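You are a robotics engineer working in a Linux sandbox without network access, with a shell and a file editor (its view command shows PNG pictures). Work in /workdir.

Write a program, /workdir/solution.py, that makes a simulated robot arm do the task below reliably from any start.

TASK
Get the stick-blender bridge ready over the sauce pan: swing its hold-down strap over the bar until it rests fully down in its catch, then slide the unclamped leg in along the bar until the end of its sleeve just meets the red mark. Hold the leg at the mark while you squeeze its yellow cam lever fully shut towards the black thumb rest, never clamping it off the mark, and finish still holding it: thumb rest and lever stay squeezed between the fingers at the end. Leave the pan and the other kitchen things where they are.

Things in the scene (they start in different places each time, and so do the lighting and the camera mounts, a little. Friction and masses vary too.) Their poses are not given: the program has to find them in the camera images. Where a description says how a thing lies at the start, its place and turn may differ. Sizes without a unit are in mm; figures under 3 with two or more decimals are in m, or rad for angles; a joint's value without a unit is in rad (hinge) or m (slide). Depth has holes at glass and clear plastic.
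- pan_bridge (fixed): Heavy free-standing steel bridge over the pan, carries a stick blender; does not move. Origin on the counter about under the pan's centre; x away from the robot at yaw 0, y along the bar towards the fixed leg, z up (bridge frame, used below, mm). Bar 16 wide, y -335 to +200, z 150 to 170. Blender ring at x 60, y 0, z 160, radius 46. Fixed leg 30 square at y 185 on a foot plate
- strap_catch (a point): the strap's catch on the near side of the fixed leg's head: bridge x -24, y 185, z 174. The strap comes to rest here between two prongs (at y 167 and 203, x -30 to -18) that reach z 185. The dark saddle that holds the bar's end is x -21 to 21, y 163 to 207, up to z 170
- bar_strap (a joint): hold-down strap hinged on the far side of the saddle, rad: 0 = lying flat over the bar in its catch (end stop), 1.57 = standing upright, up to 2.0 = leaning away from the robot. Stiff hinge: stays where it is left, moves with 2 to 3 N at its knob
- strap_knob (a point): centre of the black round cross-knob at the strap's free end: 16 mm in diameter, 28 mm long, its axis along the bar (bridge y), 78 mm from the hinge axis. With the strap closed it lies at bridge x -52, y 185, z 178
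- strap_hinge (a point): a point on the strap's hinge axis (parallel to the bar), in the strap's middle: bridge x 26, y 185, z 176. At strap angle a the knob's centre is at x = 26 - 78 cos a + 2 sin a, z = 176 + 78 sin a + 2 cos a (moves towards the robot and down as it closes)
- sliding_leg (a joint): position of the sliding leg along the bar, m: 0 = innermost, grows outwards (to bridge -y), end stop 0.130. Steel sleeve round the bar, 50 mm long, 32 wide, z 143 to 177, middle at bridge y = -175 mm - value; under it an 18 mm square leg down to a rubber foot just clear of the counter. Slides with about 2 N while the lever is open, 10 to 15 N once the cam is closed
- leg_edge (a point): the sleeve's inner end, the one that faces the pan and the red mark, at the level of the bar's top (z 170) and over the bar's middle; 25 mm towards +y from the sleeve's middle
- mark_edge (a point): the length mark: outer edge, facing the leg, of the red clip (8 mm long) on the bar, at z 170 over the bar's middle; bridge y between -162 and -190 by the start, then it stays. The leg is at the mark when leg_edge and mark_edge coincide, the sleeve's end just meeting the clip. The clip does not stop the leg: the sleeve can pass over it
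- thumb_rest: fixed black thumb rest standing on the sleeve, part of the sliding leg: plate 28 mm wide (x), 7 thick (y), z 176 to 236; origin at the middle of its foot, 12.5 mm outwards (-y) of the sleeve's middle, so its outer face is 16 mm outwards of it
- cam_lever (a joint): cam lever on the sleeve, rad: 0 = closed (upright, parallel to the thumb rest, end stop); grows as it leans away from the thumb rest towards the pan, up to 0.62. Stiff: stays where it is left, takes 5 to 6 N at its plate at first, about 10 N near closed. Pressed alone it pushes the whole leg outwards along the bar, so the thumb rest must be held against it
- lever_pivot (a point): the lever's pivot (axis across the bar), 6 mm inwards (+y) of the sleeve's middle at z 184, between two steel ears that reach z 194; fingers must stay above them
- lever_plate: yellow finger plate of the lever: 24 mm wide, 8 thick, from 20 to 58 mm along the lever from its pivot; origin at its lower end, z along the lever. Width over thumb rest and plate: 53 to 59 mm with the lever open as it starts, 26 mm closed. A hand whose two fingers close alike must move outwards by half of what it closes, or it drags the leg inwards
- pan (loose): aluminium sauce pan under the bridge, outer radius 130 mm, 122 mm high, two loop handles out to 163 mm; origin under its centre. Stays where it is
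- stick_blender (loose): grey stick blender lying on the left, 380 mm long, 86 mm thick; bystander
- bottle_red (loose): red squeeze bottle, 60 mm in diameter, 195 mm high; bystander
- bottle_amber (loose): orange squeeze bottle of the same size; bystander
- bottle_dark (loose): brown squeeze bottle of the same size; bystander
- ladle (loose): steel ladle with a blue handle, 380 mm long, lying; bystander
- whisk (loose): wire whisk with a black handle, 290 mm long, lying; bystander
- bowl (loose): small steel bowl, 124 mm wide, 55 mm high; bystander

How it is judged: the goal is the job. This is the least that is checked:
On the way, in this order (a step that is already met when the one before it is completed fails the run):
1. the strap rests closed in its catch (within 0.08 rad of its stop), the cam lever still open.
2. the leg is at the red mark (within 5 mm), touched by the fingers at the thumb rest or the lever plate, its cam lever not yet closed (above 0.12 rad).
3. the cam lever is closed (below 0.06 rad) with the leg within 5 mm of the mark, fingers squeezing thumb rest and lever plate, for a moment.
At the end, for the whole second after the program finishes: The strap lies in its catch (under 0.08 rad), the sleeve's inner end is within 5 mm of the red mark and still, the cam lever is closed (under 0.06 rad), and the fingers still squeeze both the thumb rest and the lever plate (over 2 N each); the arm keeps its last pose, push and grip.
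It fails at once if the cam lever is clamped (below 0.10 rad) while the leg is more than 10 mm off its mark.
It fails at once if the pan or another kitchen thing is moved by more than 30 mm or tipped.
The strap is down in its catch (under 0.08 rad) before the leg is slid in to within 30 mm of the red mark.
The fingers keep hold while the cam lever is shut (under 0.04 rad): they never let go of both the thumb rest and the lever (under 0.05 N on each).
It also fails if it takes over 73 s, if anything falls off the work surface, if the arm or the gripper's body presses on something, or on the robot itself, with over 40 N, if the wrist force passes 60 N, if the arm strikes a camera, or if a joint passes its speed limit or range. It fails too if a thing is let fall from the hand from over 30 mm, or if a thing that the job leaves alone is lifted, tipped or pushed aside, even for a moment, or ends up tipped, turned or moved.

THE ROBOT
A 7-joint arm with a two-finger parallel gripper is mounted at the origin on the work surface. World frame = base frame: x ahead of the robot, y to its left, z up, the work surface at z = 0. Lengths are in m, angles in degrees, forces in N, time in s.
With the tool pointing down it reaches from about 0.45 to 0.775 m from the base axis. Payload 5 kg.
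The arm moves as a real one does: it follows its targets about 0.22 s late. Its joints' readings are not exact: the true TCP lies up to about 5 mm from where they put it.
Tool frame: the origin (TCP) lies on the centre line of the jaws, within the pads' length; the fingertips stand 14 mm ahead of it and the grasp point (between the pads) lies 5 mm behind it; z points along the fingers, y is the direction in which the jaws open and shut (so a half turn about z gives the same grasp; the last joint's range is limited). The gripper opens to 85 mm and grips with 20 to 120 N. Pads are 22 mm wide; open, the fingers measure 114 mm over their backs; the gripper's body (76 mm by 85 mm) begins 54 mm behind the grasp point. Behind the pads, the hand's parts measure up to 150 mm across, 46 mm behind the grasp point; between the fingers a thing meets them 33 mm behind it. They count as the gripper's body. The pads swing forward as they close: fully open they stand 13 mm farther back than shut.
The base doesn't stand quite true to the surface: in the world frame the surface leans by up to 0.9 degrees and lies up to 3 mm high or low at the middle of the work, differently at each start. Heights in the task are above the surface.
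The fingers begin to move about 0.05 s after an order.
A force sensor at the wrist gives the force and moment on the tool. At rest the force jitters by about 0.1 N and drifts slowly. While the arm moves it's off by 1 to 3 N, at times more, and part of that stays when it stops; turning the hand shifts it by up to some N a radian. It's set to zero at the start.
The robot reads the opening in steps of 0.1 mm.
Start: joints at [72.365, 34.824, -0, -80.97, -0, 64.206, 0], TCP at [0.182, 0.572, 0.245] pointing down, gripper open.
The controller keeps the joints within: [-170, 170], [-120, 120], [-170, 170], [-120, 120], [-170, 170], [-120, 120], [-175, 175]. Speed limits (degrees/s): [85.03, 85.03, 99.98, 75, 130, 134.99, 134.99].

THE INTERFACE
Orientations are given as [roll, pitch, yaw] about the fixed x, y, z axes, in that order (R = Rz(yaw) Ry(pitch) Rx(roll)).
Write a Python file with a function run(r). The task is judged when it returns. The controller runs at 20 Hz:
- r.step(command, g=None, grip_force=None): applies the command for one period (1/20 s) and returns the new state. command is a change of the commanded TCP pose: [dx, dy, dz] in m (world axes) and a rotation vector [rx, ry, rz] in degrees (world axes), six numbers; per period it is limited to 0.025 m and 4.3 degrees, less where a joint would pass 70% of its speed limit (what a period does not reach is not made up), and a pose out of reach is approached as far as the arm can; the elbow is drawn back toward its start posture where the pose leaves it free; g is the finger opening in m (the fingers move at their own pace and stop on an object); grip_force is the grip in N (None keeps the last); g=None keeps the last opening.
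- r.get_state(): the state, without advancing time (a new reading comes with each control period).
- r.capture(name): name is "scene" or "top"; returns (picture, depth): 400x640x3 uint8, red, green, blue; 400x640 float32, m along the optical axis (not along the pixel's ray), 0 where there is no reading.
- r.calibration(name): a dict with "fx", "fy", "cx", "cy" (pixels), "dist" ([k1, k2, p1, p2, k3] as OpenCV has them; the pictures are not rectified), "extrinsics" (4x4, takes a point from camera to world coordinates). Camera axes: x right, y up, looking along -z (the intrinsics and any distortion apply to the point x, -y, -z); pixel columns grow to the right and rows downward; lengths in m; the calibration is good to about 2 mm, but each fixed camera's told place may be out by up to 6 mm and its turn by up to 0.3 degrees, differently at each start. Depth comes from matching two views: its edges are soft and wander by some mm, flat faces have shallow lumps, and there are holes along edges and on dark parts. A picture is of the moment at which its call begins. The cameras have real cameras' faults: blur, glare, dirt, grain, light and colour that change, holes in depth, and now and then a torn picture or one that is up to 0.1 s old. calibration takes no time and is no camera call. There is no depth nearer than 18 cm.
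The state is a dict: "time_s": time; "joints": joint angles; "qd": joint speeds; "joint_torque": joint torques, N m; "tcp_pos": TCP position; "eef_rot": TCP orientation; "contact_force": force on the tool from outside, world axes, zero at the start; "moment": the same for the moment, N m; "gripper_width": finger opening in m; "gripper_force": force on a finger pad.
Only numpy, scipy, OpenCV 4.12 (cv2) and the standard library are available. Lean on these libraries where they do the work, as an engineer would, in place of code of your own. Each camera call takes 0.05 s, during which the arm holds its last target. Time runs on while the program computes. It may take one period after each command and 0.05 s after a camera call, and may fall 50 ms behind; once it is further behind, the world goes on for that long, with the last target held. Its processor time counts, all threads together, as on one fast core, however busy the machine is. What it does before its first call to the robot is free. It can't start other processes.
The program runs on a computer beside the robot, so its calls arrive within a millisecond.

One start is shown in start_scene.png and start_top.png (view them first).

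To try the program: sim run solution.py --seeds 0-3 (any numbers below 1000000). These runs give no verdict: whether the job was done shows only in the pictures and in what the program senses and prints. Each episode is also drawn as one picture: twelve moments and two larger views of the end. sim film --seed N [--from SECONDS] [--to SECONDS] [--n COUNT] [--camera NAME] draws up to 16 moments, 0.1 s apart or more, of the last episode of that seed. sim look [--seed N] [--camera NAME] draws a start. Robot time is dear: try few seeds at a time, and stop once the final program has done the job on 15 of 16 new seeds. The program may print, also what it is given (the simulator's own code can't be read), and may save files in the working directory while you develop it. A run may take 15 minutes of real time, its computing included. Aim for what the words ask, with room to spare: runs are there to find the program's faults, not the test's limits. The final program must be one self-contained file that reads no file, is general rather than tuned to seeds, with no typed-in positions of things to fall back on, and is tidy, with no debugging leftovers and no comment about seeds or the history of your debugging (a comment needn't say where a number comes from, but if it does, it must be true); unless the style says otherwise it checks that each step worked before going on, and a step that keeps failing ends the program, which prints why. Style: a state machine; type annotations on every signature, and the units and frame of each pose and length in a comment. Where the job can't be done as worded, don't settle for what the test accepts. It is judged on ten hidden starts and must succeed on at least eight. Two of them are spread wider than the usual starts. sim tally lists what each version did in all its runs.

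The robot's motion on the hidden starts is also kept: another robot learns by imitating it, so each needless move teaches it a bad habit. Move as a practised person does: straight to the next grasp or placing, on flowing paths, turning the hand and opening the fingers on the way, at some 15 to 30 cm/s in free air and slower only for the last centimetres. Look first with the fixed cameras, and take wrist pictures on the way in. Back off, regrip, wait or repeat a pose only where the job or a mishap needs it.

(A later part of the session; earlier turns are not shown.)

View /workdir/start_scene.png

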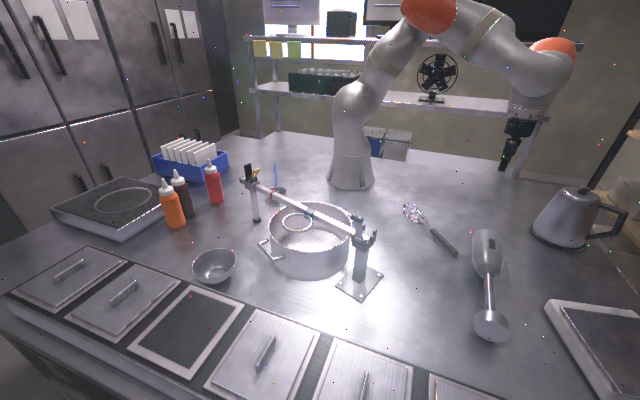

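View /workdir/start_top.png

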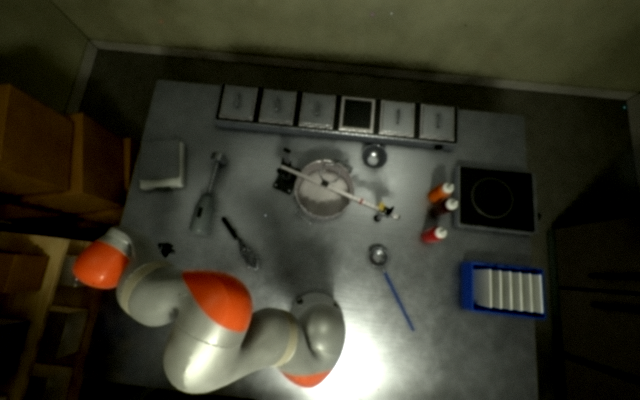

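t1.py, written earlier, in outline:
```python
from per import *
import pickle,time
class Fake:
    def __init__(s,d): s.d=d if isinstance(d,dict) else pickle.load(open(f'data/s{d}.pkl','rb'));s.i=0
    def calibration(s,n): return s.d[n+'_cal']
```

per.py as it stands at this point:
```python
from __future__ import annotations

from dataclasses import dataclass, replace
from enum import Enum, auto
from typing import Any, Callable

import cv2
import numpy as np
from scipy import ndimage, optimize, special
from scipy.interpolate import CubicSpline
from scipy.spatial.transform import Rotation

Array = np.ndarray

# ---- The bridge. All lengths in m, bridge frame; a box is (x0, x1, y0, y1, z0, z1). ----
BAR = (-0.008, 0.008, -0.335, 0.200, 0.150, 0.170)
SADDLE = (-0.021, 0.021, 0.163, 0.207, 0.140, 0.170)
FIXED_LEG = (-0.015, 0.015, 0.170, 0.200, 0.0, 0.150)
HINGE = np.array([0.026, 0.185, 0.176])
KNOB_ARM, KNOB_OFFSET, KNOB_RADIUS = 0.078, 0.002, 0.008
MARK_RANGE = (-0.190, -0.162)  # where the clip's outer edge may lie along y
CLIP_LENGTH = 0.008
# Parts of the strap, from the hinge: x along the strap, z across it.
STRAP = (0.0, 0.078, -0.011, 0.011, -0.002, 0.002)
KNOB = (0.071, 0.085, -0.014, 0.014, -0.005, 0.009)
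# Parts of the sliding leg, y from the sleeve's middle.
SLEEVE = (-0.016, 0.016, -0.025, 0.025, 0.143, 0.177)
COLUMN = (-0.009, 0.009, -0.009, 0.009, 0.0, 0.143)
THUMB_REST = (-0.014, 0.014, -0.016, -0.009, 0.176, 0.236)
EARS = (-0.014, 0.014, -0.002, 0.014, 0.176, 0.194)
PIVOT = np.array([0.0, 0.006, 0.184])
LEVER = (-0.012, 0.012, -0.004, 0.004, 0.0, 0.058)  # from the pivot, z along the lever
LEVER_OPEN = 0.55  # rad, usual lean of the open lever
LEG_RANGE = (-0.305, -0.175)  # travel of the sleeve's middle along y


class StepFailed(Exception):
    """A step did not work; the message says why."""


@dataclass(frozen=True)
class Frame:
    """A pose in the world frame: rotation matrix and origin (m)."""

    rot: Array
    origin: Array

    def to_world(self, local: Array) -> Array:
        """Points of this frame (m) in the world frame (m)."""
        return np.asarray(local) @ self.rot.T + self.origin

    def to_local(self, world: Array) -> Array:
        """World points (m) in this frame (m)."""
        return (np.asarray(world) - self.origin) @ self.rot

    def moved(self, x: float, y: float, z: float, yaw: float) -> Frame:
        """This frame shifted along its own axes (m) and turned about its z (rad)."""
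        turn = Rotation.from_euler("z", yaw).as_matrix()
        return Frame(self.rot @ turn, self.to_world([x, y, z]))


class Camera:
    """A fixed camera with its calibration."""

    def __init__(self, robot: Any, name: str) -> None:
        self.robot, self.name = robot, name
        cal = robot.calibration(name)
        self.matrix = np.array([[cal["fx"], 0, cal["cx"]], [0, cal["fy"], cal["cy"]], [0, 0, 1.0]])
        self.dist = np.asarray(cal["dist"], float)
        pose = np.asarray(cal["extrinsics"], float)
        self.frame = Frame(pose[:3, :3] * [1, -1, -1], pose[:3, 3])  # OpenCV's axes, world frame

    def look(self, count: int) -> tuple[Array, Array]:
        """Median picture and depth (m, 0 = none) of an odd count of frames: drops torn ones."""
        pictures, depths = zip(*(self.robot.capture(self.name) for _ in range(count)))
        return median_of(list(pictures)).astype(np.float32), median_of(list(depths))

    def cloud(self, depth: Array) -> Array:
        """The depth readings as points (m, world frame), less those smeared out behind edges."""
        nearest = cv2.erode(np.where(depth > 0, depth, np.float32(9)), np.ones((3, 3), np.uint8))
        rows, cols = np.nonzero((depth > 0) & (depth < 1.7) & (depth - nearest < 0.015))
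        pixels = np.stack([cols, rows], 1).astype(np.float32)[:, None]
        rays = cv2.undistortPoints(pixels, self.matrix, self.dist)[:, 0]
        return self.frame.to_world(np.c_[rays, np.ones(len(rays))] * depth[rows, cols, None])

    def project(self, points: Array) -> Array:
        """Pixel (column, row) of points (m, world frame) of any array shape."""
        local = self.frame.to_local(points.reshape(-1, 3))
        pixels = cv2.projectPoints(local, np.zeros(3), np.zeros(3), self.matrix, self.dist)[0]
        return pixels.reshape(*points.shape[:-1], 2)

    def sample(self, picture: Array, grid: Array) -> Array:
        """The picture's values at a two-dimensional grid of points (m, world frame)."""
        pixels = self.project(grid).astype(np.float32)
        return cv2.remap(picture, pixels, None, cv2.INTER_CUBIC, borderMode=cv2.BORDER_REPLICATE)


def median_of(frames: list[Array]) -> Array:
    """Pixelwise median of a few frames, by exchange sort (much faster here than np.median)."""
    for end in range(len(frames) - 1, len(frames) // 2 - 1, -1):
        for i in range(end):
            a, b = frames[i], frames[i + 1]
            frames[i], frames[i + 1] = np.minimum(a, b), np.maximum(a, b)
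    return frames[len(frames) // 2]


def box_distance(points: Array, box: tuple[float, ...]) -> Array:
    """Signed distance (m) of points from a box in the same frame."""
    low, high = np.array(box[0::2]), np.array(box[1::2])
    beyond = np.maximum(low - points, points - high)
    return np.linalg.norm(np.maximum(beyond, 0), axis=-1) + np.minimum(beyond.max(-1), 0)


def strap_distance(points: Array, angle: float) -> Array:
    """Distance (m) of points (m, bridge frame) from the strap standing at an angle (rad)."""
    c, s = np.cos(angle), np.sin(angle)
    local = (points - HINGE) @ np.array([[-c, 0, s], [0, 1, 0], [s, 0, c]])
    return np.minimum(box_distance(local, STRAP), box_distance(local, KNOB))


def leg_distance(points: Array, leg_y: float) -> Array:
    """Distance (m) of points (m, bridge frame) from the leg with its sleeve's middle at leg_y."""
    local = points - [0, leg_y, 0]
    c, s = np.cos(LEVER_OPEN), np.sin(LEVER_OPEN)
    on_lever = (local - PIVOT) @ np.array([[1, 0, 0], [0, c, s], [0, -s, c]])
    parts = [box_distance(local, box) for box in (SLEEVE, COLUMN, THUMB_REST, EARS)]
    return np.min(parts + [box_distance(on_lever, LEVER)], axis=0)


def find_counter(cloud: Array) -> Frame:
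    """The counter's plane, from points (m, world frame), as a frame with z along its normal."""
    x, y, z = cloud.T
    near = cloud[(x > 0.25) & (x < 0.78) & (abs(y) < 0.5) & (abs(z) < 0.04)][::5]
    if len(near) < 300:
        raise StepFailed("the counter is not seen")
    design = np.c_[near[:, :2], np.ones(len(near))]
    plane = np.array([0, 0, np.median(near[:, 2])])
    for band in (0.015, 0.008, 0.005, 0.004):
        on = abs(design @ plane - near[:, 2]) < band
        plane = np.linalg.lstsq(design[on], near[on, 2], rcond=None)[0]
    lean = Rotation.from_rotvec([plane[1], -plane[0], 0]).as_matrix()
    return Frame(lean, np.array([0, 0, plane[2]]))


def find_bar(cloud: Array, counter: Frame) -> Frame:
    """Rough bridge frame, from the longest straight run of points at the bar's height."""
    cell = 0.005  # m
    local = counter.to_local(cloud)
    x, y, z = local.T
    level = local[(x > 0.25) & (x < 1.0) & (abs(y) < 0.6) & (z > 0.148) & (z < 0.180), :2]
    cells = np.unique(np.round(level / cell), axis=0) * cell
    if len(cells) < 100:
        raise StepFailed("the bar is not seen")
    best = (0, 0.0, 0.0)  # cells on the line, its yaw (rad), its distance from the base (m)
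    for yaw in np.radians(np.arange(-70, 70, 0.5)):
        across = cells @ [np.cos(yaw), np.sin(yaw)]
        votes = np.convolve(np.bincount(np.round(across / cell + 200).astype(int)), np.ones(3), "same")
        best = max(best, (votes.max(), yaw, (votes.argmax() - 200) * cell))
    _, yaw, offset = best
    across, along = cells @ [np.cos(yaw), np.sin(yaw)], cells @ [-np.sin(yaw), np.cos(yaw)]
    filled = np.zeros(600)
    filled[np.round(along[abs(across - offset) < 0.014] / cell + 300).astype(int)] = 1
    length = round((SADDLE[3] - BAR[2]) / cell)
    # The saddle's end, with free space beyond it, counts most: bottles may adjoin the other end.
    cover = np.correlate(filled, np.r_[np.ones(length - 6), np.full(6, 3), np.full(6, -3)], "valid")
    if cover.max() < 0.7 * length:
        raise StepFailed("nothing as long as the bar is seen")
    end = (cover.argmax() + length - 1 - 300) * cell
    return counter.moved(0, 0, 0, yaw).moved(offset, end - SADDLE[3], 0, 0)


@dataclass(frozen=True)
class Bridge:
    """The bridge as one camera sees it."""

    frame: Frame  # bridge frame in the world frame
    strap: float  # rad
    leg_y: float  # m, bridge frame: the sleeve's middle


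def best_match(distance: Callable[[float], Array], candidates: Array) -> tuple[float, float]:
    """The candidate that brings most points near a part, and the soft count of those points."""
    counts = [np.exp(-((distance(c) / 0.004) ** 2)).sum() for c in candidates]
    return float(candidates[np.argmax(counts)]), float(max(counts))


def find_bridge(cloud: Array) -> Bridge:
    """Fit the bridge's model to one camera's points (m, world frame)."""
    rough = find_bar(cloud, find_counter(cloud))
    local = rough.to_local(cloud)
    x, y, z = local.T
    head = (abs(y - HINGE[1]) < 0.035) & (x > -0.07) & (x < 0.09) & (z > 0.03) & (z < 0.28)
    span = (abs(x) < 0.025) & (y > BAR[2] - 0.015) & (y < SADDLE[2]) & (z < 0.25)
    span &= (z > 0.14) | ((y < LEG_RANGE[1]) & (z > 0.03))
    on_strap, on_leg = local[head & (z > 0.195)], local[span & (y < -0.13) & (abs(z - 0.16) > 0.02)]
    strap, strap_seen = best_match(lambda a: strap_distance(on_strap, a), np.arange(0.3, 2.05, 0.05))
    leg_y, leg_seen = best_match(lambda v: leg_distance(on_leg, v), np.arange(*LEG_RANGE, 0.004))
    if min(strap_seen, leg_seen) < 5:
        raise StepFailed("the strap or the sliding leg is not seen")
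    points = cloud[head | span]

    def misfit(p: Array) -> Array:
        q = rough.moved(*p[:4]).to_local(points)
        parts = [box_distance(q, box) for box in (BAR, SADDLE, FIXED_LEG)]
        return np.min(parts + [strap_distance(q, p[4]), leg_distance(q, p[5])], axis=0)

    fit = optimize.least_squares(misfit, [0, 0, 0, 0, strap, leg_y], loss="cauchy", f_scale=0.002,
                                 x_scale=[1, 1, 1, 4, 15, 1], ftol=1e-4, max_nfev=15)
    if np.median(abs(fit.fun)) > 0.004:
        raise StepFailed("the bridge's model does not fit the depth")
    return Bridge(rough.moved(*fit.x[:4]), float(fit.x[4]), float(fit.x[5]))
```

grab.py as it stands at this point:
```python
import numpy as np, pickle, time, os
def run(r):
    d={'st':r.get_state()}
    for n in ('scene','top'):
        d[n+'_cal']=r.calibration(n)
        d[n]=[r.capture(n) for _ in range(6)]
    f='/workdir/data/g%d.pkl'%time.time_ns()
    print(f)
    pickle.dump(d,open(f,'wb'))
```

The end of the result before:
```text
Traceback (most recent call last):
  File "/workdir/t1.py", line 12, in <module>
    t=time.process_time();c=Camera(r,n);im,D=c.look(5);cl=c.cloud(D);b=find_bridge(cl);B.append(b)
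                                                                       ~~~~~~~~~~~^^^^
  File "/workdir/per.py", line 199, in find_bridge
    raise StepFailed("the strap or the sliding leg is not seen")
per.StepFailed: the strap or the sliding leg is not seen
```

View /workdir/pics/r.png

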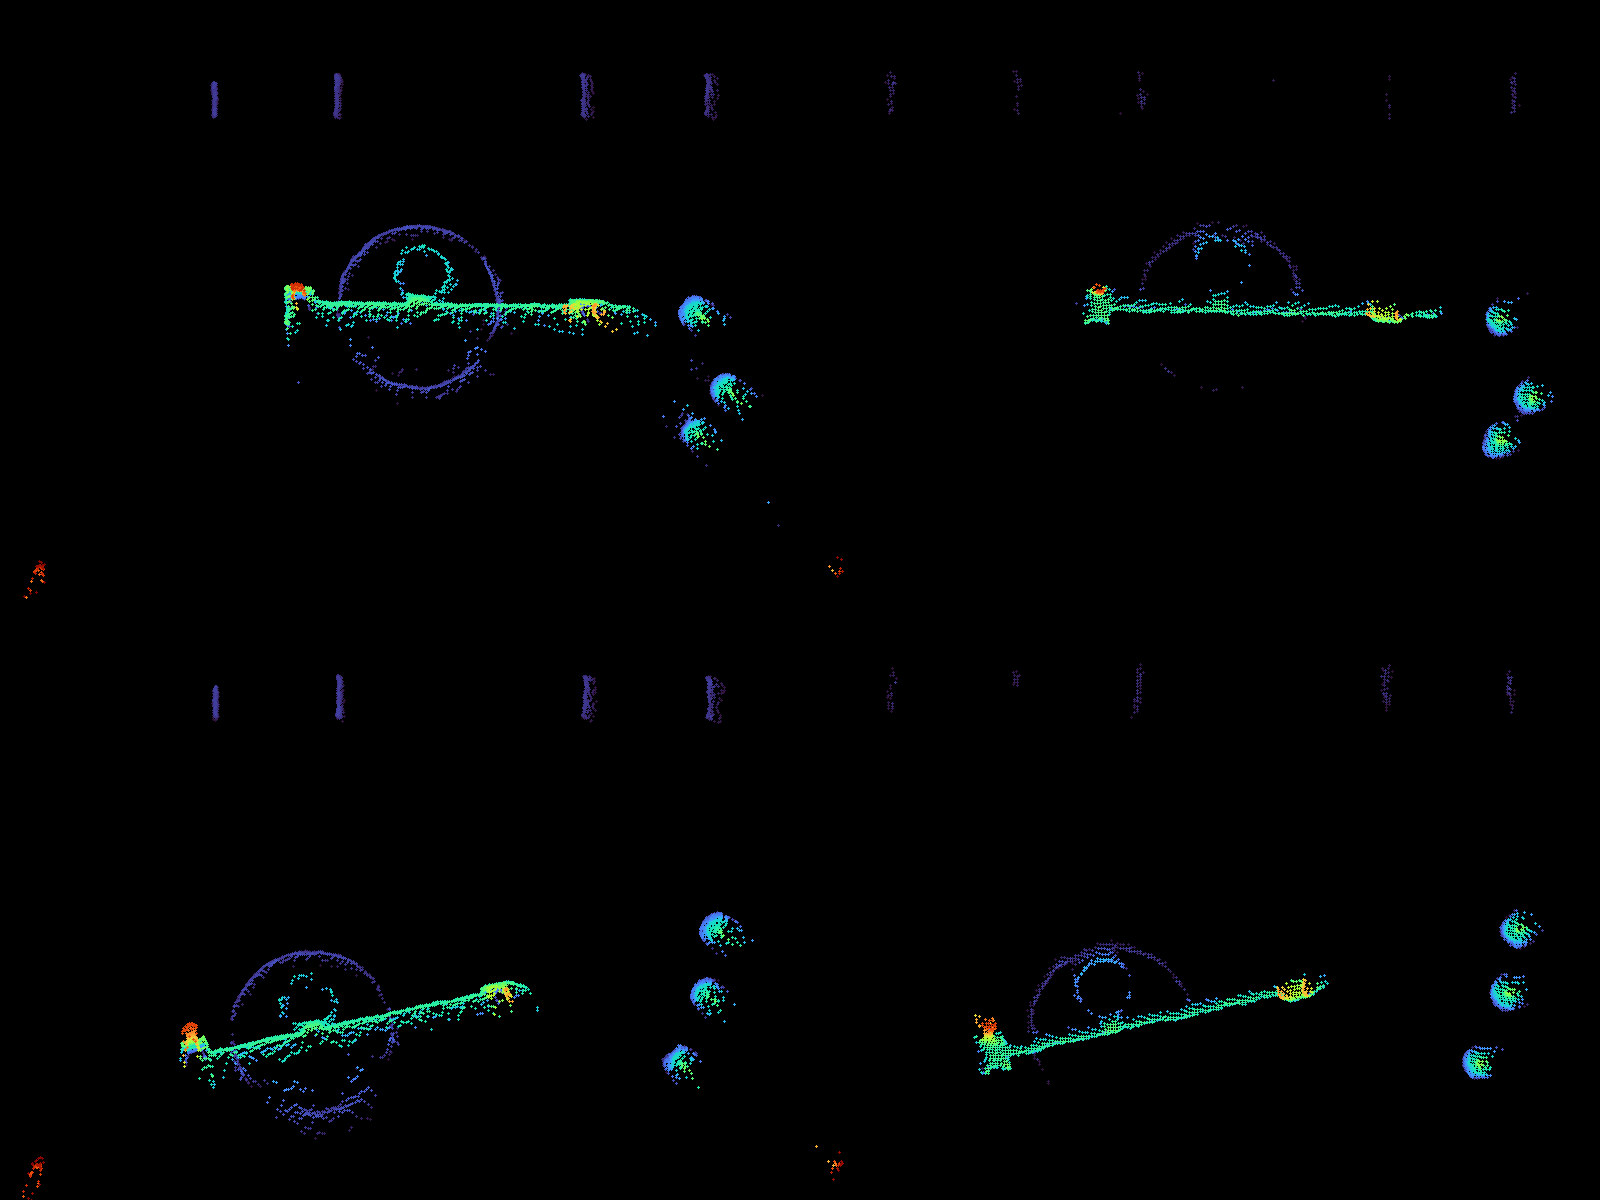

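```bash
cd /workdir; python3 - <<'E'
s=open('per.py').read()
s=s.replace('''    level = local[(x > 0.25) & (x < 1.0) & (abs(y) < 0.6) & (z > 0.148) & (z < 0.180), :2]
    cells = np.unique(np.round(level / cell), axis=0) * cell
''','''    high = local[(x > 0.2) & (x < 1.0) & (abs(y) < 0.65) & (z > 0.145) & (z < 0.27), :2]
    cells = np.unique(np.round(high / cell), axis=0) * cell
''').replace("abs(across - offset) < 0.014","abs(across - offset) < 0.035")
open('per.py','w').write(s)
E
OMP_NUM_THREADS=1 python3 t1.py
```

```text
0 scene [430.5 133.3   8.6] yaw 12.15 strap 1.814 leg -293.6 dz -1.7 t 0.35
0 top [439.3 137.9   3.4] yaw 12.57 strap 1.777 leg -296.3 dz -2.5 t 0.19
   diff knob/leg [ 7.4  3.7 -5.6] [10.9  3.3 -4.3] reach [0.583, 0.455, 0.518, 0.475]
1 scene [442.9 199.7  -6.3] yaw 29.26 strap 1.537 leg -249.5 dz -1.3 t 0.22
1 top [439.6 213.7  -3.5] yaw 29.41 strap 1.581 leg -254.4 dz -1.0 t 0.12
   diff knob/leg [ 4.  13.2  3.2] [ 5.1 13.2  1.8] reach [0.593, 0.456, 0.568, 0.539]
2 scene [555.2  47.3  -5.7] yaw 7.54 strap 1.629 leg -284.7 dz -1.6 t 0.20
2 top [565.9  47.4   1.9] yaw 7.94 strap 1.535 leg -285.4 dz -2.5 t 0.11
   diff knob/leg [8.5 0.7 6.6] [11.8  0.2  9.2] reach [0.664, 0.528, 0.638, 0.598]
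3 scene [499.1  44.7  -2.3] yaw -14.83 strap 1.712 leg -278.5 dz -2.3 t 0.19
3 top [496.6  37.8  -2.6] yaw -14.65 strap 1.716 leg -276.4 dz -2.4 t 0.13
   diff knob/leg [-0.6 -6.8 -0.6] [ 0.8 -7.   0.1] reach [0.66, 0.547, 0.48, 0.468]
4 scene [624.7 -29.5   5.1] yaw -0.77 strap 1.557 leg -259.2 dz -1.0 t 0.21
4 top [626.2 -32.7  -9.8] yaw -0.98 strap 1.454 leg -255.9 dz -1.0 t 0.14
   diff knob/leg [  1.9  -2.8 -15.1] [  0.3  -2.7 -14.3] reach [0.736, 0.598, 0.687, 0.662]
5 scene [636.4  77.4   1.8] yaw 12.16 strap 1.461 leg -257.1 dz -1.4 t 0.17
5 top [634.1  83.1  -5.4] yaw 12.06 strap 1.460 leg -260.2 dz -2.6 t 0.10
   diff knob/leg [-2.2  5.5 -6.7] [-2.7  5.6 -7.8] reach [0.739, 0.599, 0.713, 0.686]
6 scene [479.5 125.8   1.7] yaw 2.22 strap 1.441 leg -287.7 dz -1.2 t 0.35
6 top [478.2 124.8   6. ] yaw 2.19 strap 1.432 leg -287.7 dz -1.4 t 0.10
   diff knob/leg [-1.   0.1  3.4] [-1.3 -0.   5.5] reach [0.646, 0.523, 0.519, 0.493]
7 scene [443.8 131.1   1.5] yaw -3.28 strap 1.265 leg -289.3 dz -1.0 t 0.20
7 top [451.2 126.6   0.9] yaw -2.63 strap 1.202 leg -287.8 dz -2.1 t 0.14
   diff knob/leg [ 3.8 -3.1 -0.5] [ 9.2 -3.7 -0.2] reach [0.624, 0.511, 0.456, 0.437]
8 scene [526.   71.7  -3.7] yaw -1.59 strap 1.740 leg -286.6 dz -1.3 t 0.17
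8 top [518.7  70.4  -0.9] yaw -0.74 strap 1.741 leg -286.1 dz -2.3 t 0.17
   diff knob/leg [-9.4 -2.   3.6] [-2.7 -2.6  1.5] reach [0.672, 0.545, 0.561, 0.534]
9 scene [507.5 113.1  -5.8] yaw -6.96 strap 1.855 leg -258.3 dz -1.1 t 0.19
9 top [522.  111.2  -6.3] yaw -6.53 strap 1.892 leg -253.8 dz -1.2 t 0.15
   diff knob/leg [13.4  1.4 -1.2] [16.8  0.9  0.9] reach [0.684, 0.568, 0.499, 0.492]
10 scene [558.8  85.4  -0.7] yaw -22.55 strap 1.435 leg -267.1 dz -1.0 t 0.18
10 top [558.6  81.1  -5.6] yaw -22.04 strap 1.473 leg -267.5 dz -3.1 t 0.09
   diff knob/leg [ 0.5 -3.9 -4.9] [ 4.4 -4.3 -5.2] reach [0.748, 0.645, 0.486, 0.496]
11 scene [417.7 193.9  -3.8] yaw 3.42 strap 1.810 leg -258.8 dz -2.4 t 0.35
11 top [411.8 198.   -6.2] yaw 3.94 strap 1.770 leg -263.7 dz -4.9 t 0.17
   diff knob/leg [-6.8  4.6 -2.2] [-2.7  4.2 -2.7] reach [0.628, 0.517, 0.437, 0.428]
```

View /workdir/pics/r.png

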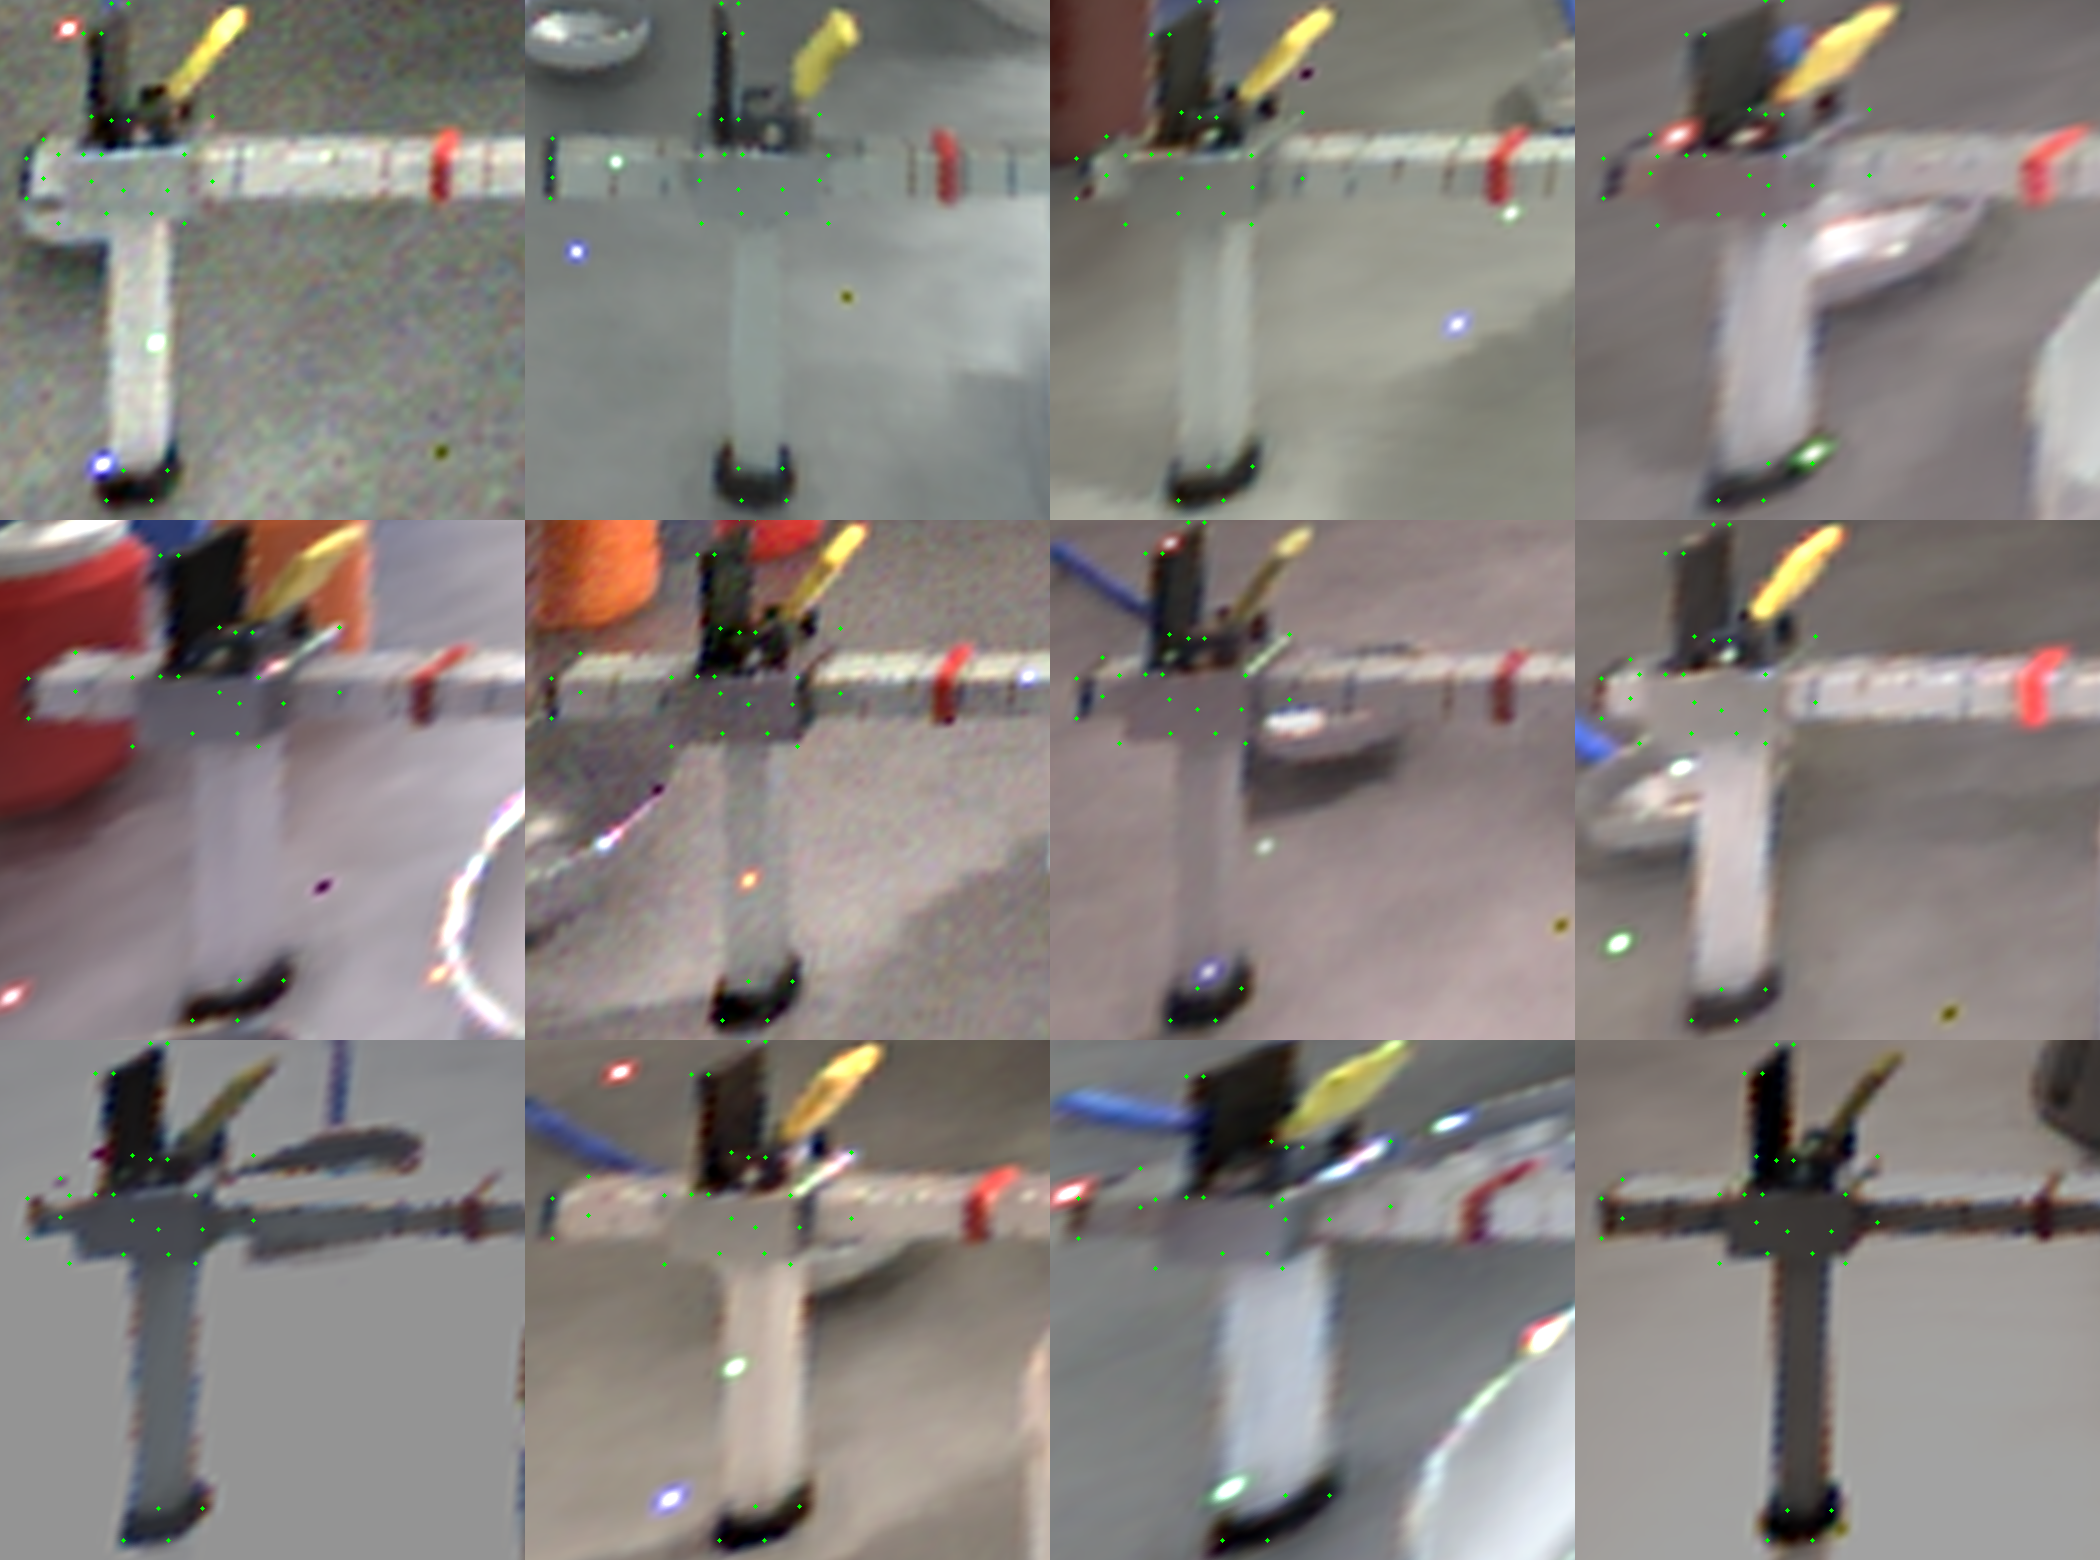

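```bash
cd /workdir; cat >> per.py <<'E'


def despeckle(picture: Array) -> Array:
    """The picture with stuck pixels, far brighter or darker than all neighbours, filled in."""
    ring = np.array([[1, 1, 1], [1, 0, 1], [1, 1, 1]], np.uint8)
    excess = np.maximum(picture - cv2.dilate(picture, ring), cv2.erode(picture, ring) - picture)
    stuck = cv2.dilate((excess.max(2) > 45).astype(np.uint8), np.ones((3, 3), np.uint8))
    return np.where(stuck[..., None] > 0, cv2.medianBlur(picture, 5), picture)


def face_grid(frame: Frame, x: float, ys: Array, zs: Array) -> Array:
    """World points (m) of an upright grid in the bridge frame: a row per z, a column per y."""
    y, z = np.meshgrid(ys, zs)
    return frame.to_world(np.stack([np.full_like(y, x), y, z], -1))


def find_mark(camera: Camera, picture: Array, frame: Frame) -> float:
    """Bridge y (m) of the red clip's outer edge, from the bar's side that faces the camera."""
    step = 0.00025  # m
    ys = np.arange(MARK_RANGE[0] - 0.03, MARK_RANGE[1] + 0.035, step)
    side = camera.sample(picture, face_grid(frame, BAR[1] + 0.001, ys, np.linspace(0.152, 0.165, 8)))
    red, green, blue = side.mean(0).T
    redness = (red - (green + blue) / 2) / side.mean()
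    stripe = ndimage.gaussian_filter1d(redness, 0.003 / step) - ndimage.gaussian_filter1d(redness, 0.009 / step)
    edges = ys - CLIP_LENGTH / 2
    stripe[(edges < MARK_RANGE[0] - 0.012) | (edges > MARK_RANGE[1] + 0.012)] = 0
    print('stripe %.3f'%stripe.max(),end=' ')
    if stripe.max() < 0.04:
        raise StepFailed("the red mark is not seen")
    return float(edges[stripe.argmax()])


def column_misfit(camera: Camera, picture: Array, frame: Frame, candidates: Array, box=COLUMN, zr=(0.03,0.12), nb=10) -> Array:
    eye = frame.to_local(camera.frame.origin)
    corners = np.array([(x, y) for x in box[:2] for y in box[2:4]]) + [0, candidates.mean()]
    corners = np.delete(corners, np.linalg.norm(corners - eye[:2], axis=1).argmax(), 0)
    edges = np.sort(eye[1] + (corners[:, 1] - eye[1]) * eye[0] / (eye[0] - corners[:, 0]))
    ys = np.arange(edges[0] - 0.014, edges[2] + 0.014, 0.001)
    grid = face_grid(frame, 0.0, ys, np.linspace(*zr, nb*4))
    bands = camera.sample(picture, grid).mean(2).reshape(nb, 4, -1).mean(1).T
    blur = 0.55 * np.ptp(ys) / np.ptp(camera.project(grid[len(grid)//2])[:, 0])
    ramp = np.linspace(-1, 1, len(ys))
    costs = []
    for shift in candidates - candidates.mean():
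        steps = special.ndtr((ys[:, None] - edges - shift) / blur)
        design = np.c_[np.ones_like(ys), ramp, -np.diff(steps)]
        levels = np.linalg.solve(design.T @ design + 0.02 * np.diag([0, 0, 1, 1]), design.T @ bands)
        costs.append(np.log(((design @ levels - bands) ** 2).mean(0) + 1.0).mean())
    return np.array(costs)
E
cat > t3.py <<'E'
from t1 import *
for s in range(12):
    r=Fake(s);c=Camera(r,'scene');im,D=c.look(5);cl=c.cloud(D);b=find_bridge(cl);im=despeckle(im)
    m=find_mark(c,im,b.frame);m2=find_mark(c,despeckle(c.look(1)[0]),b.frame)
    cand=b.leg_y+np.arange(-.006,.00601,.00025)
    k=column_misfit(c,im,b.frame,cand);k2=column_misfit(c,im,b.frame,cand,THUMB_REST,(.205,.23),3)
    k3=column_misfit(c,despeckle(c.look(1)[0]),b.frame,cand)
    t=Camera(r,'top');ti,tD=t.look(5);tb=find_bridge(t.cloud(tD))
    print(s,'mark %.1f %.1f leg %.1f col %+.1f %+.1f (%.2f) thumb %+.1f (%.2f)'%(m*1e3,m2*1e3,b.leg_y*1e3,(cand[k.argmin()]-b.leg_y)*1e3,(cand[k3.argmin()]-b.leg_y)*1e3,np.ptp(k),(cand[k2.argmin()]-b.leg_y)*1e3,np.ptp(k2)))
E
OMP_NUM_THREADS=1 python3 t3.py
```

```text
stripe 0.203 stripe 0.211 0 mark -173.2 -173.5 leg -293.6 col +0.8 +1.0 (3.33) thumb +1.8 (2.37)
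stripe 0.216 stripe 0.216 1 mark -180.2 -180.2 leg -249.5 col -2.7 -2.5 (1.60) thumb -4.5 (4.30)
stripe 0.278 stripe 0.277 2 mark -169.5 -169.5 leg -284.7 col -1.0 -1.0 (2.41) thumb -2.5 (1.77)
stripe 0.250 stripe 0.252 3 mark -164.2 -164.2 leg -278.5 col -0.2 -0.2 (2.14) thumb +2.0 (0.87)
stripe 0.144 stripe 0.146 4 mark -180.5 -180.5 leg -259.2 col -0.5 -0.5 (1.41) thumb -3.2 (2.44)
stripe 0.270 stripe 0.290 5 mark -182.0 -182.2 leg -257.1 col +0.3 +0.3 (1.78) thumb +1.0 (1.85)
stripe 0.125 stripe 0.126 6 mark -168.5 -168.5 leg -287.7 col +1.0 +0.8 (1.53) thumb -1.0 (1.82)
stripe 0.392 stripe 0.391 7 mark -166.0 -166.0 leg -289.3 col +1.3 +1.3 (2.76) thumb +0.5 (2.05)
stripe 0.106 stripe 0.104 8 mark -159.7 -159.7 leg -286.6 col +3.8 +3.8 (0.91) thumb -2.2 (3.09)
stripe 0.183 stripe 0.191 9 mark -168.2 -168.2 leg -258.3 col +1.3 +1.3 (3.17) thumb +0.3 (1.73)
stripe 0.141 stripe 0.140 10 mark -181.2 -181.2 leg -267.1 col -0.5 -0.5 (2.63) thumb -2.2 (1.82)
stripe 0.093 stripe 0.093 11 mark -161.7 -161.7 leg -258.8 col +2.8 +2.8 (2.24) thumb -2.0 (1.85)
```

```bash
cd /workdir; python3 - <<'E'
s=open('per.py').read()
s=s[:s.index('def column_misfit')].replace("    print('stripe %.3f'%stripe.max(),end=' ')\n","")
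s+='''def find_leg(camera: Camera, picture: Array, depth: Array, frame: Frame, near: float) -> float:
    """Bridge y (m) of the sleeve's middle: roughly from depth, then from the column's edges."""
    local = frame.to_local(camera.cloud(depth, camera.window(frame.to_world([0, near, 0.09]), 55)))
    x, y, z = local.T
    points = local[(abs(x) < 0.025) & (abs(y - near) < 0.06) & (z > 0.03) & (z < 0.147)]
    rough, seen = best_match(lambda v: leg_distance(points, v), near + np.arange(-0.04, 0.04, 0.002))
    if seen < 10:
        raise StepFailed("the sliding leg is not seen")

    # The column's three visible upright edges, as they fall on the plane x = 0.
    eye = frame.to_local(camera.frame.origin)
    corners = np.array([(cx, rough + cy) for cx in COLUMN[:2] for cy in COLUMN[2:4]])
    corners = np.delete(corners, np.linalg.norm(corners - eye[:2], axis=1).argmax(), 0)
    edges = np.sort(eye[1] + (corners[:, 1] - eye[1]) * eye[0] / (eye[0] - corners[:, 0]))
    ys = np.arange(edges[0] - 0.014, edges[2] + 0.014, 0.001)
    grid = face_grid(frame, 0.0, ys, np.linspace(0.03, 0.12, 40))
    bands = camera.sample(picture, grid).mean(2).reshape(10, 4, -1).mean(1).T
    blur = 0.55 * np.ptp(ys) / np.ptp(camera.project(grid[20])[:, 0])

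    def misfit(shift: float, thinning: float) -> float:
        """How badly two faces before a smooth background explain the bands; glare thins them."""
        moved = np.clip(edges, edges[0] + thinning, edges[2] - thinning) + shift
        steps = special.ndtr((ys[:, None] - moved) / blur)
        design = np.c_[np.ones_like(ys), np.linspace(-1, 1, len(ys)), -np.diff(steps)]
        design = np.r_[design, [[0, 0, 0.4, -0.4]]]  # the two faces are mostly alike
        target = np.r_[bands, np.zeros((1, bands.shape[1]))]
        error = design @ np.linalg.solve(design.T @ design, design.T @ target) - target
        return float(np.log((error**2).mean(0) + 1.0).mean())

    trials = [(s, t) for s in np.linspace(-0.006, 0.006, 41) for t in (0.0, 0.001, 0.002, 0.003)]
    return rough + float(min(trials, key=lambda trial: misfit(*trial))[0])
'''
s=s.replace('''    def cloud(self, depth: Array) -> Array:''','''    def window(self, point: Array, half: int) -> tuple[slice, slice]:
        """Rows and columns within `half` pixels of a point (m, world frame)."""
        col, row = self.project(point).astype(int)
        return slice(max(row - half, 0), row + half), slice(max(col - half, 0), col + half)

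    def cloud(self, depth: Array, window: tuple[slice, slice] = np.s_[:, :]) -> Array:''')
s=s.replace('''        rows, cols = np.nonzero((depth > 0) & (depth < 1.7) & (depth - nearest < 0.015))
''','''        keep = np.zeros(depth.shape, bool)
        keep[window] = ((depth > 0) & (depth < 1.7) & (depth - nearest < 0.015))[window]
        if not keep.any():
            raise StepFailed(f"the {self.name} camera gives no depth")
        rows, cols = np.nonzero(keep)
''')
s=s.replace("return median_of(list(pictures)).astype(np.float32), median_of(list(depths))","return despeckle(median_of(list(pictures))), median_of(list(depths))")
s=s.replace('''        return cv2.remap(picture, pixels,''','''        return cv2.remap(picture.astype(np.float32), pixels,''')
s=s.replace('''    excess = np.maximum(picture - cv2.dilate(picture, ring), cv2.erode(picture, ring) - picture)
    stuck = cv2.dilate((excess.max(2) > 45).astype(np.uint8), np.ones((3, 3), np.uint8))
    return np.where(stuck[..., None] > 0, cv2.medianBlur(picture, 5), picture)
''','''    excess = cv2.max(cv2.subtract(picture, cv2.dilate(picture, ring)),
                     cv2.subtract(cv2.erode(picture, ring), picture))
    stuck = cv2.dilate(~cv2.inRange(excess, (0, 0, 0), (45, 45, 45)), np.ones((3, 3), np.uint8))
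    return cv2.copyTo(cv2.medianBlur(picture, 3), stuck, picture.copy())
''')
open('per.py','w').write(s)
E
cat > t3.py <<'E'
from t1 import *
for s in range(12):
    r=Fake(s);c=Camera(r,'scene');im,D=c.look(5);cl=c.cloud(D);b=find_bridge(cl)
    t=time.process_time();im,D=c.look(3);t1=time.process_time()
    l=find_leg(c,im,D,b.frame,b.leg_y+.007);t2=time.process_time()
    print(s,'mark %.1f leg %.1f col %+.1f'%(find_mark(c,im,b.frame)*1e3,b.leg_y*1e3,(l-b.leg_y)*1e3),t1-t,t2-t1)
E
OMP_NUM_THREADS=1 python3 t3.py
cat > mot.py <<'E'


# ---- The hand. ----
PERIOD = 0.05  # s
ARM_LAG, FINGER_LAG = 0.22, 0.05  # s
ACCELERATION = 0.6  # m/s^2, along and across the path
UPRIGHT_REACH = (0.42, 0.75)  # m from the base axis; outside this the hand leans to get there
WRIST_TO_TIP = 0.30  # m
FULL_OPENING = 0.085  # m
FORCE_LIMIT = 25.0  # N at the wrist; more is a collision


def tip_ahead(opening: float) -> float:
    """How far (m) the fingertips stand ahead of the TCP: the pads swing back as they open."""
    return 0.014 - 0.013 * (max(opening, 0.0) / FULL_OPENING) ** 2.7


class Hand:
    """Moves the hand in the bridge frame, pointing down with the jaws along the bar.

    A hand pose is (x, y, z, opening) in m: the point midway between the fingertips in the
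    bridge frame, and the finger opening.
    """

    def __init__(self, robot: Any, frame: Frame) -> None:
        self.robot, self.frame = robot, frame
        self.state = robot.get_state()
        self.tcp = np.array(self.state["tcp_pos"])  # m, world frame, as commanded
        self.turn = self.measured_turn()  # tool orientation in the world frame, as commanded
        self.target = self.pose()  # hand pose, as commanded

    def measured_turn(self) -> Rotation:
        """The tool's orientation in the world frame."""
        return Rotation.from_euler("xyz", self.state["eef_rot"], degrees=True)

    def pose(self) -> Array:
        """The hand pose as the robot reads it."""
        opening = self.state["gripper_width"]
        tip = self.state["tcp_pos"] + self.measured_turn().apply([0, 0, tip_ahead(opening)])
        return np.r_[self.frame.to_local(tip), opening]

    def force(self) -> Array:
        """Force on the tool (N, bridge axes)."""
        return self.state["contact_force"] @ self.frame.rot

    def working_turn(self, tip: Array) -> Rotation:
        """Tool orientation (world frame) for fingertips at a point (m, bridge frame)."""
        radius = np.hypot(*self.frame.to_world(tip)[:2])
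        lean = 1.3 * (radius - np.clip(radius, *UPRIGHT_REACH)) / WRIST_TO_TIP
        return Rotation.from_matrix(self.frame.rot) * Rotation.from_euler("xy", [np.pi, -lean])

    def step(self, pose: Array, opening: float | None = None, grip: float | None = None,
             turn: Rotation | None = None) -> None:
        """Command a hand pose for one period; the fingers may be given another opening (m)."""
        turn = self.working_turn(pose[:3]) if turn is None else turn
        tcp = self.frame.to_world(pose[:3]) - turn.apply([0, 0, tip_ahead(pose[3])])
        command = np.r_[tcp - self.tcp, (turn * self.turn.inv()).as_rotvec(degrees=True)]
        self.state = self.robot.step(command, float(pose[3] if opening is None else opening), grip)
        self.tcp, self.turn, self.target = tcp, turn, np.array(pose)

    def follow(self, waypoints: list[tuple[float, ...]], stop: Callable[[], bool] | None = None) -> bool:
        """Flow through waypoints: a hand pose and the speed limit (m/s) on the way to it.

        The hand turns into its working orientation on the way. Returns whether `stop` ended it.
        """
        poses = plan(self.target, np.array(waypoints))
        unturned = (self.turn * self.working_turn(self.target[:3]).inv()).as_rotvec()
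        delay = round((ARM_LAG - FINGER_LAG) / PERIOD)
        for i, pose in enumerate(poses):
            left = 1 - ease(min((i + 1) / (0.6 * len(poses)), 1.0))
            turn = Rotation.from_rotvec(left * unturned) * self.working_turn(pose[:3])
            self.step(pose, poses[max(i - delay, 0), 3], turn=turn)
            if stop is not None and stop():
                return True
            if np.linalg.norm(self.force()) > FORCE_LIMIT:
                self.step(self.pose())
                raise StepFailed("the hand ran into something")
        return False

    def settle(self) -> None:
        """Hold the target until the arm has caught up with it."""
        for _ in range(12):
            before = self.pose()
            self.step(self.target)
            if np.abs(self.pose() - before).max() < 0.0003:
                break


def ease(share: float) -> float:
    """Smooth rise from 0 to 1."""
    return share * share * (3 - 2 * share)


def plan(start: Array, waypoints: Array) -> Array:
    """Hand poses, one per period, along a smooth path from rest to rest (see Hand.follow)."""
    knots = np.r_[[start], waypoints[:, :4]]
    chords = np.linalg.norm(np.diff(knots[:, :3], axis=0), axis=1) + 1e-6
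    marks = np.r_[0, np.cumsum(chords)]
    path = PchipInterpolator(marks, knots)
    s = np.linspace(0, marks[-1], 600)
    lengths = np.linalg.norm(np.diff(path(s)[:, :3], axis=0), axis=1) + 1e-9
    along = np.r_[0, np.cumsum(lengths)]
    heading = np.gradient(path(s)[:, :3], along, axis=0)
    curvature = np.linalg.norm(np.gradient(heading, along, axis=0), axis=1)
    limit = waypoints[np.searchsorted(marks[1:-1], s), 4] ** 2
    limit = np.minimum(limit, np.maximum(ACCELERATION / (curvature + 1e-6), 0.05**2))
    limit[[0, -1]] = 0
    speed = np.sqrt((limit + 2 * ACCELERATION * abs(along[:, None] - along)).min(1))
    times = np.r_[0, np.cumsum(2 * lengths / (speed[1:] + speed[:-1]))]
    count = int(np.ceil(times[-1] / PERIOD))
    return path(np.interp(np.linspace(0, times[-1], count + 1)[1:], times, s))


# ---- The job. Lengths in m, bridge frame; speeds in m/s. ----
TRAVEL_SPEED = 0.28
PUSH_OPENING = 0.010  # nearly shut, the two fingers make a pusher about as wide as the knob
PAD_HALF_WIDTH = 0.011
# Fingertip (x, z): behind the knob at first, then riding over it and down with it.
STRAP_SWEEP = ((0.026, 0.240), (0.005, 0.241), (-0.018, 0.237), (-0.035, 0.223), (-0.046, 0.207))
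PRESS_FORCE = 7.0  # N, well above what the hinge takes
PINCH_HEIGHT = 0.211  # fingertips on thumb rest and lever, clear of the ears
CLEAR_HEIGHT = 0.265  # fingertips above strap, thumb rest and lever
SLIDE_OPENING = 0.066  # leaves the open lever untouched
SHUT_WIDTH = 0.026  # over thumb rest and closed lever
GRIP_FORCE = 35.0  # N
MARK_TOLERANCE = 0.0015
ATTEMPTS = 3


def knob_centre(angle: float) -> Array:
    """Centre of the strap's knob (m, bridge frame) at a strap angle (rad)."""
    c, s = np.cos(angle), np.sin(angle)
    return HINGE + [-KNOB_ARM * c + KNOB_OFFSET * s, 0, KNOB_ARM * s + KNOB_OFFSET * c]


class State(Enum):
    LOOK = auto()
    CLOSE_STRAP = auto()
    REACH_LEG = auto()
    SLIDE_LEG = auto()
    CLAMP = auto()
    DONE = auto()


class Job:
    """One method per state; each returns the next state or raises StepFailed."""

    def __init__(self, robot: Any) -> None:
        self.robot = robot
        self.scene, self.top = Camera(robot, "scene"), Camera(robot, "top")

    def look(self) -> State:
        picture, depth = self.scene.look(5)
        self.seen = find_bridge(self.scene.cloud(depth))
        self.mark_y = find_mark(self.scene, picture, self.seen.frame)
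        above = find_bridge(self.top.cloud(self.top.look(3)[1]))
        views = (self.seen, above)
        rot = Rotation.from_matrix([view.frame.rot for view in views]).mean().as_matrix()
        origin = np.mean([view.frame.origin for view in views], axis=0)
        self.hand = Hand(self.robot, Frame(rot, origin + [0, 0, 0.002]))
        self.strap = self.seen.strap
        self.leg_y = (self.seen.leg_y + above.leg_y) / 2
        return State.CLOSE_STRAP

    def close_strap(self) -> State:
        hand, y = self.hand, HINGE[1]
        knob, shut = knob_centre(self.strap), knob_centre(0.0)
        behind = knob[0] + KNOB_RADIUS + PAD_HALF_WIDTH + 0.016
        top = shut[2] + KNOB_RADIUS
        path = [(behind - 0.03, y + 0.06, 0.275, PUSH_OPENING, TRAVEL_SPEED),
                (behind + 0.002, y + 0.015, 0.248, PUSH_OPENING, 0.2),
                (behind - 0.004, y, 0.238, PUSH_OPENING, 0.15)]
        path += [(x, y, z, PUSH_OPENING, 0.09) for x, z in STRAP_SWEEP if x < behind - 0.015]
        path += [(shut[0], y, top + 0.009, PUSH_OPENING, 0.05), (shut[0], y, top - 0.014, PUSH_OPENING, 0.008)]
        if not hand.follow(path, lambda: hand.pose()[2] < top + 0.015 and hand.force()[2] > PRESS_FORCE):
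            raise StepFailed("the fingers did not feel the strap's stop")
        self.height = hand.pose()[2] - top
        print('press', hand.pose(), self.height)
        return State.REACH_LEG

    def reach_leg(self) -> State:
        hand = self.hand
        x, y, z, opening = hand.pose()
        hand.target = hand.pose()
        middle = self.leg_y + THUMB_REST[2] + 0.028
        clear, pinch = CLEAR_HEIGHT + self.height, PINCH_HEIGHT + self.height
        hand.follow([(x, y - 0.005, z + 0.025, opening, 0.2),
                     (x / 2, y - 0.12, clear - 0.01, 0.03, TRAVEL_SPEED),
                     (0, middle + 0.06, clear + 0.005, FULL_OPENING, TRAVEL_SPEED),
                     (0, middle + 0.003, clear - 0.012, FULL_OPENING, 0.2),
                     (0, middle, pinch + 0.012, FULL_OPENING, 0.12),
                     (0, middle, pinch, FULL_OPENING, 0.08)])
        return State.SLIDE_LEG

    def gap(self, expected: float) -> float:
        picture, depth = self.scene.look(3)
        at_mark = self.mark_y - SLEEVE[3]
        return at_mark - find_leg(self.scene, picture, depth, self.seen.frame, at_mark - expected)

    def slide_leg(self) -> State:
        hand = self.hand
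        x, _, z, _ = hand.target
        goal = self.mark_y - SLEEVE[3] + THUMB_REST[2] + SLIDE_OPENING / 2
        hand.follow([(x, goal - 0.012, z, SLIDE_OPENING, 0.08)])
        hand.settle()
        gap = self.gap(0.012)
        print('gap', gap, hand.pose(), hand.target)
        for _ in range(ATTEMPTS):
            hand.follow([(x, hand.target[1] + gap, z, SLIDE_OPENING, 0.04)])
            hand.settle()
            gap = self.gap(0.0)
            print('gap', gap, hand.pose(), hand.target)
            if abs(gap) < MARK_TOLERANCE:
                return State.CLAMP
        raise StepFailed("leg")

    def clamp(self) -> State:
        hand = self.hand
        x, y, z, _ = hand.target
        outer = y - hand.pose()[3] / 2
        hand.follow([(x, outer + SHUT_WIDTH / 2, z, SHUT_WIDTH, 0.012)])
        hand.settle()
        for _ in range(8):
            hand.step(hand.target, SHUT_WIDTH - 0.006, GRIP_FORCE)
        print('end', self.gap(0.0), hand.pose(), hand.state['gripper_force'], hand.force())
        return State.DONE


def run(r: Any) -> None:
    job = Job(r)
    actions = {State.LOOK: job.look, State.CLOSE_STRAP: job.close_strap, State.REACH_LEG: job.reach_leg,
               State.SLIDE_LEG: job.slide_leg, State.CLAMP: job.clamp}
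    state = State.LOOK
    while state is not State.DONE:
        state = actions[state]()
E
sed -i 's/import CubicSpline/import PchipInterpolator/' per.py
cat > wrap.txt <<'E'

_run=run
def run(r):
    import pickle,time,traceback
    L={'steps':[],'caps':[]}
    for n in('scene','top'): L[n+'_cal']=r.calibration(n)
    class W:
        def calibration(s,n): return r.calibration(n)
        def get_state(s): return r.get_state()
        def capture(s,n):
            st=r.get_state();o=r.capture(n);L['caps'].append((n,st,o));return o
        def step(s,c,g=None,grip_force=None):
            o=r.step(c,g,grip_force);L['steps'].append((np.array(c),g,o));return o
    try: _run(W())
    except Exception: print(traceback.format_exc())
    W().capture('scene');W().capture('top')
    f='/workdir/data/g%d.pkl'%time.time_ns();print(f);pickle.dump(L,open(f,'wb'))
E
cat > go.sh <<'E'
#!/bin/bash
# go.sh seeds prefix files...
s=$1;p=$2;shift 2;cat "$@" wrap.txt > dev.py; sim run dev.py --seeds $s > go.log; cat go.log
python3 - $p <<'P'
import re,os,sys
for b in re.split(r'(?m)^(?=seed \d+:)',open('go.log').read()):
    m=re.search(r'^seed (\d+):.*?(/workdir/data/g\d+.pkl)',b,re.S)
    if m: os.rename(m[2],'data/%s%s.pkl'%(sys.argv[1],m[1]))
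P
E
chmod +x go.sh; ./go.sh 2 a per.py mot.py
```

```text
0 mark -173.2 leg -293.6 col +0.9 0.004524838999999892 0.03660062400000008
1 mark -180.2 leg -249.5 col -3.1 0.003458566000000385 0.025459852999999644
2 mark -169.5 leg -284.7 col -0.4 0.004932999999999854 0.03625309600000026
3 mark -164.2 leg -278.5 col +0.2 0.0038837840000001123 0.030435993999999855
4 mark -180.5 leg -259.2 col -0.4 0.004309879999999655 0.03832000000000013
5 mark -182.2 leg -257.1 col +0.2 0.004260433999999869 0.03454936000000064
6 mark -168.2 leg -287.7 col +1.0 0.004173405999999602 0.032523716000000036
7 mark -166.0 leg -289.3 col +1.1 0.004858927999999985 0.03364221800000067
8 mark -159.7 leg -286.6 col +0.5 0.003899029000000276 0.0286140210000001
9 mark -168.2 leg -258.3 col +1.6 0.004004038999999793 0.031050442999999817
10 mark -181.2 leg -267.1 col -0.1 0.005126468999999467 0.031339986000000764
11 mark -161.7 leg -258.8 col +0.5 0.003963202999999638 0.029111841000000638
seed 2: ran (15.05 s, 0.3 s of it while the program computed)
  peaks (forces smoothed over 0.04 s; joint_speed as a share of its limit): {'wrist_N': 25.2, 'joint_speed': 0.32}
  printed:
    press [-0.05208272  0.18502004  0.18612525  0.010043  ] 0.0001252544446551651
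    gap 0.0024999999999999745 [ 6.51461900e-05 -1.89984390e-01  2.11100286e-01  6.60660000e-02] [ 0.         -0.18925     0.21112525  0.066     ]
    gap 0.0010999999999999621 [ 9.22156059e-05 -1.88195868e-01  2.11123094e-01  6.60660000e-02] [ 0.         -0.18675     0.21112525  0.066     ]
    end 0.0010999999999999621 [ 4.82880790e-05 -2.08345937e-01  2.11551206e-01  2.48050000e-02] 34.10452511161566 [ -1.79328684 -18.61059851   8.10021306]
    /workdir/data/g1799222651508992254.pkl
seed 2 drawn, picture: /workdir/pics/film_15_2.png
1 run
```

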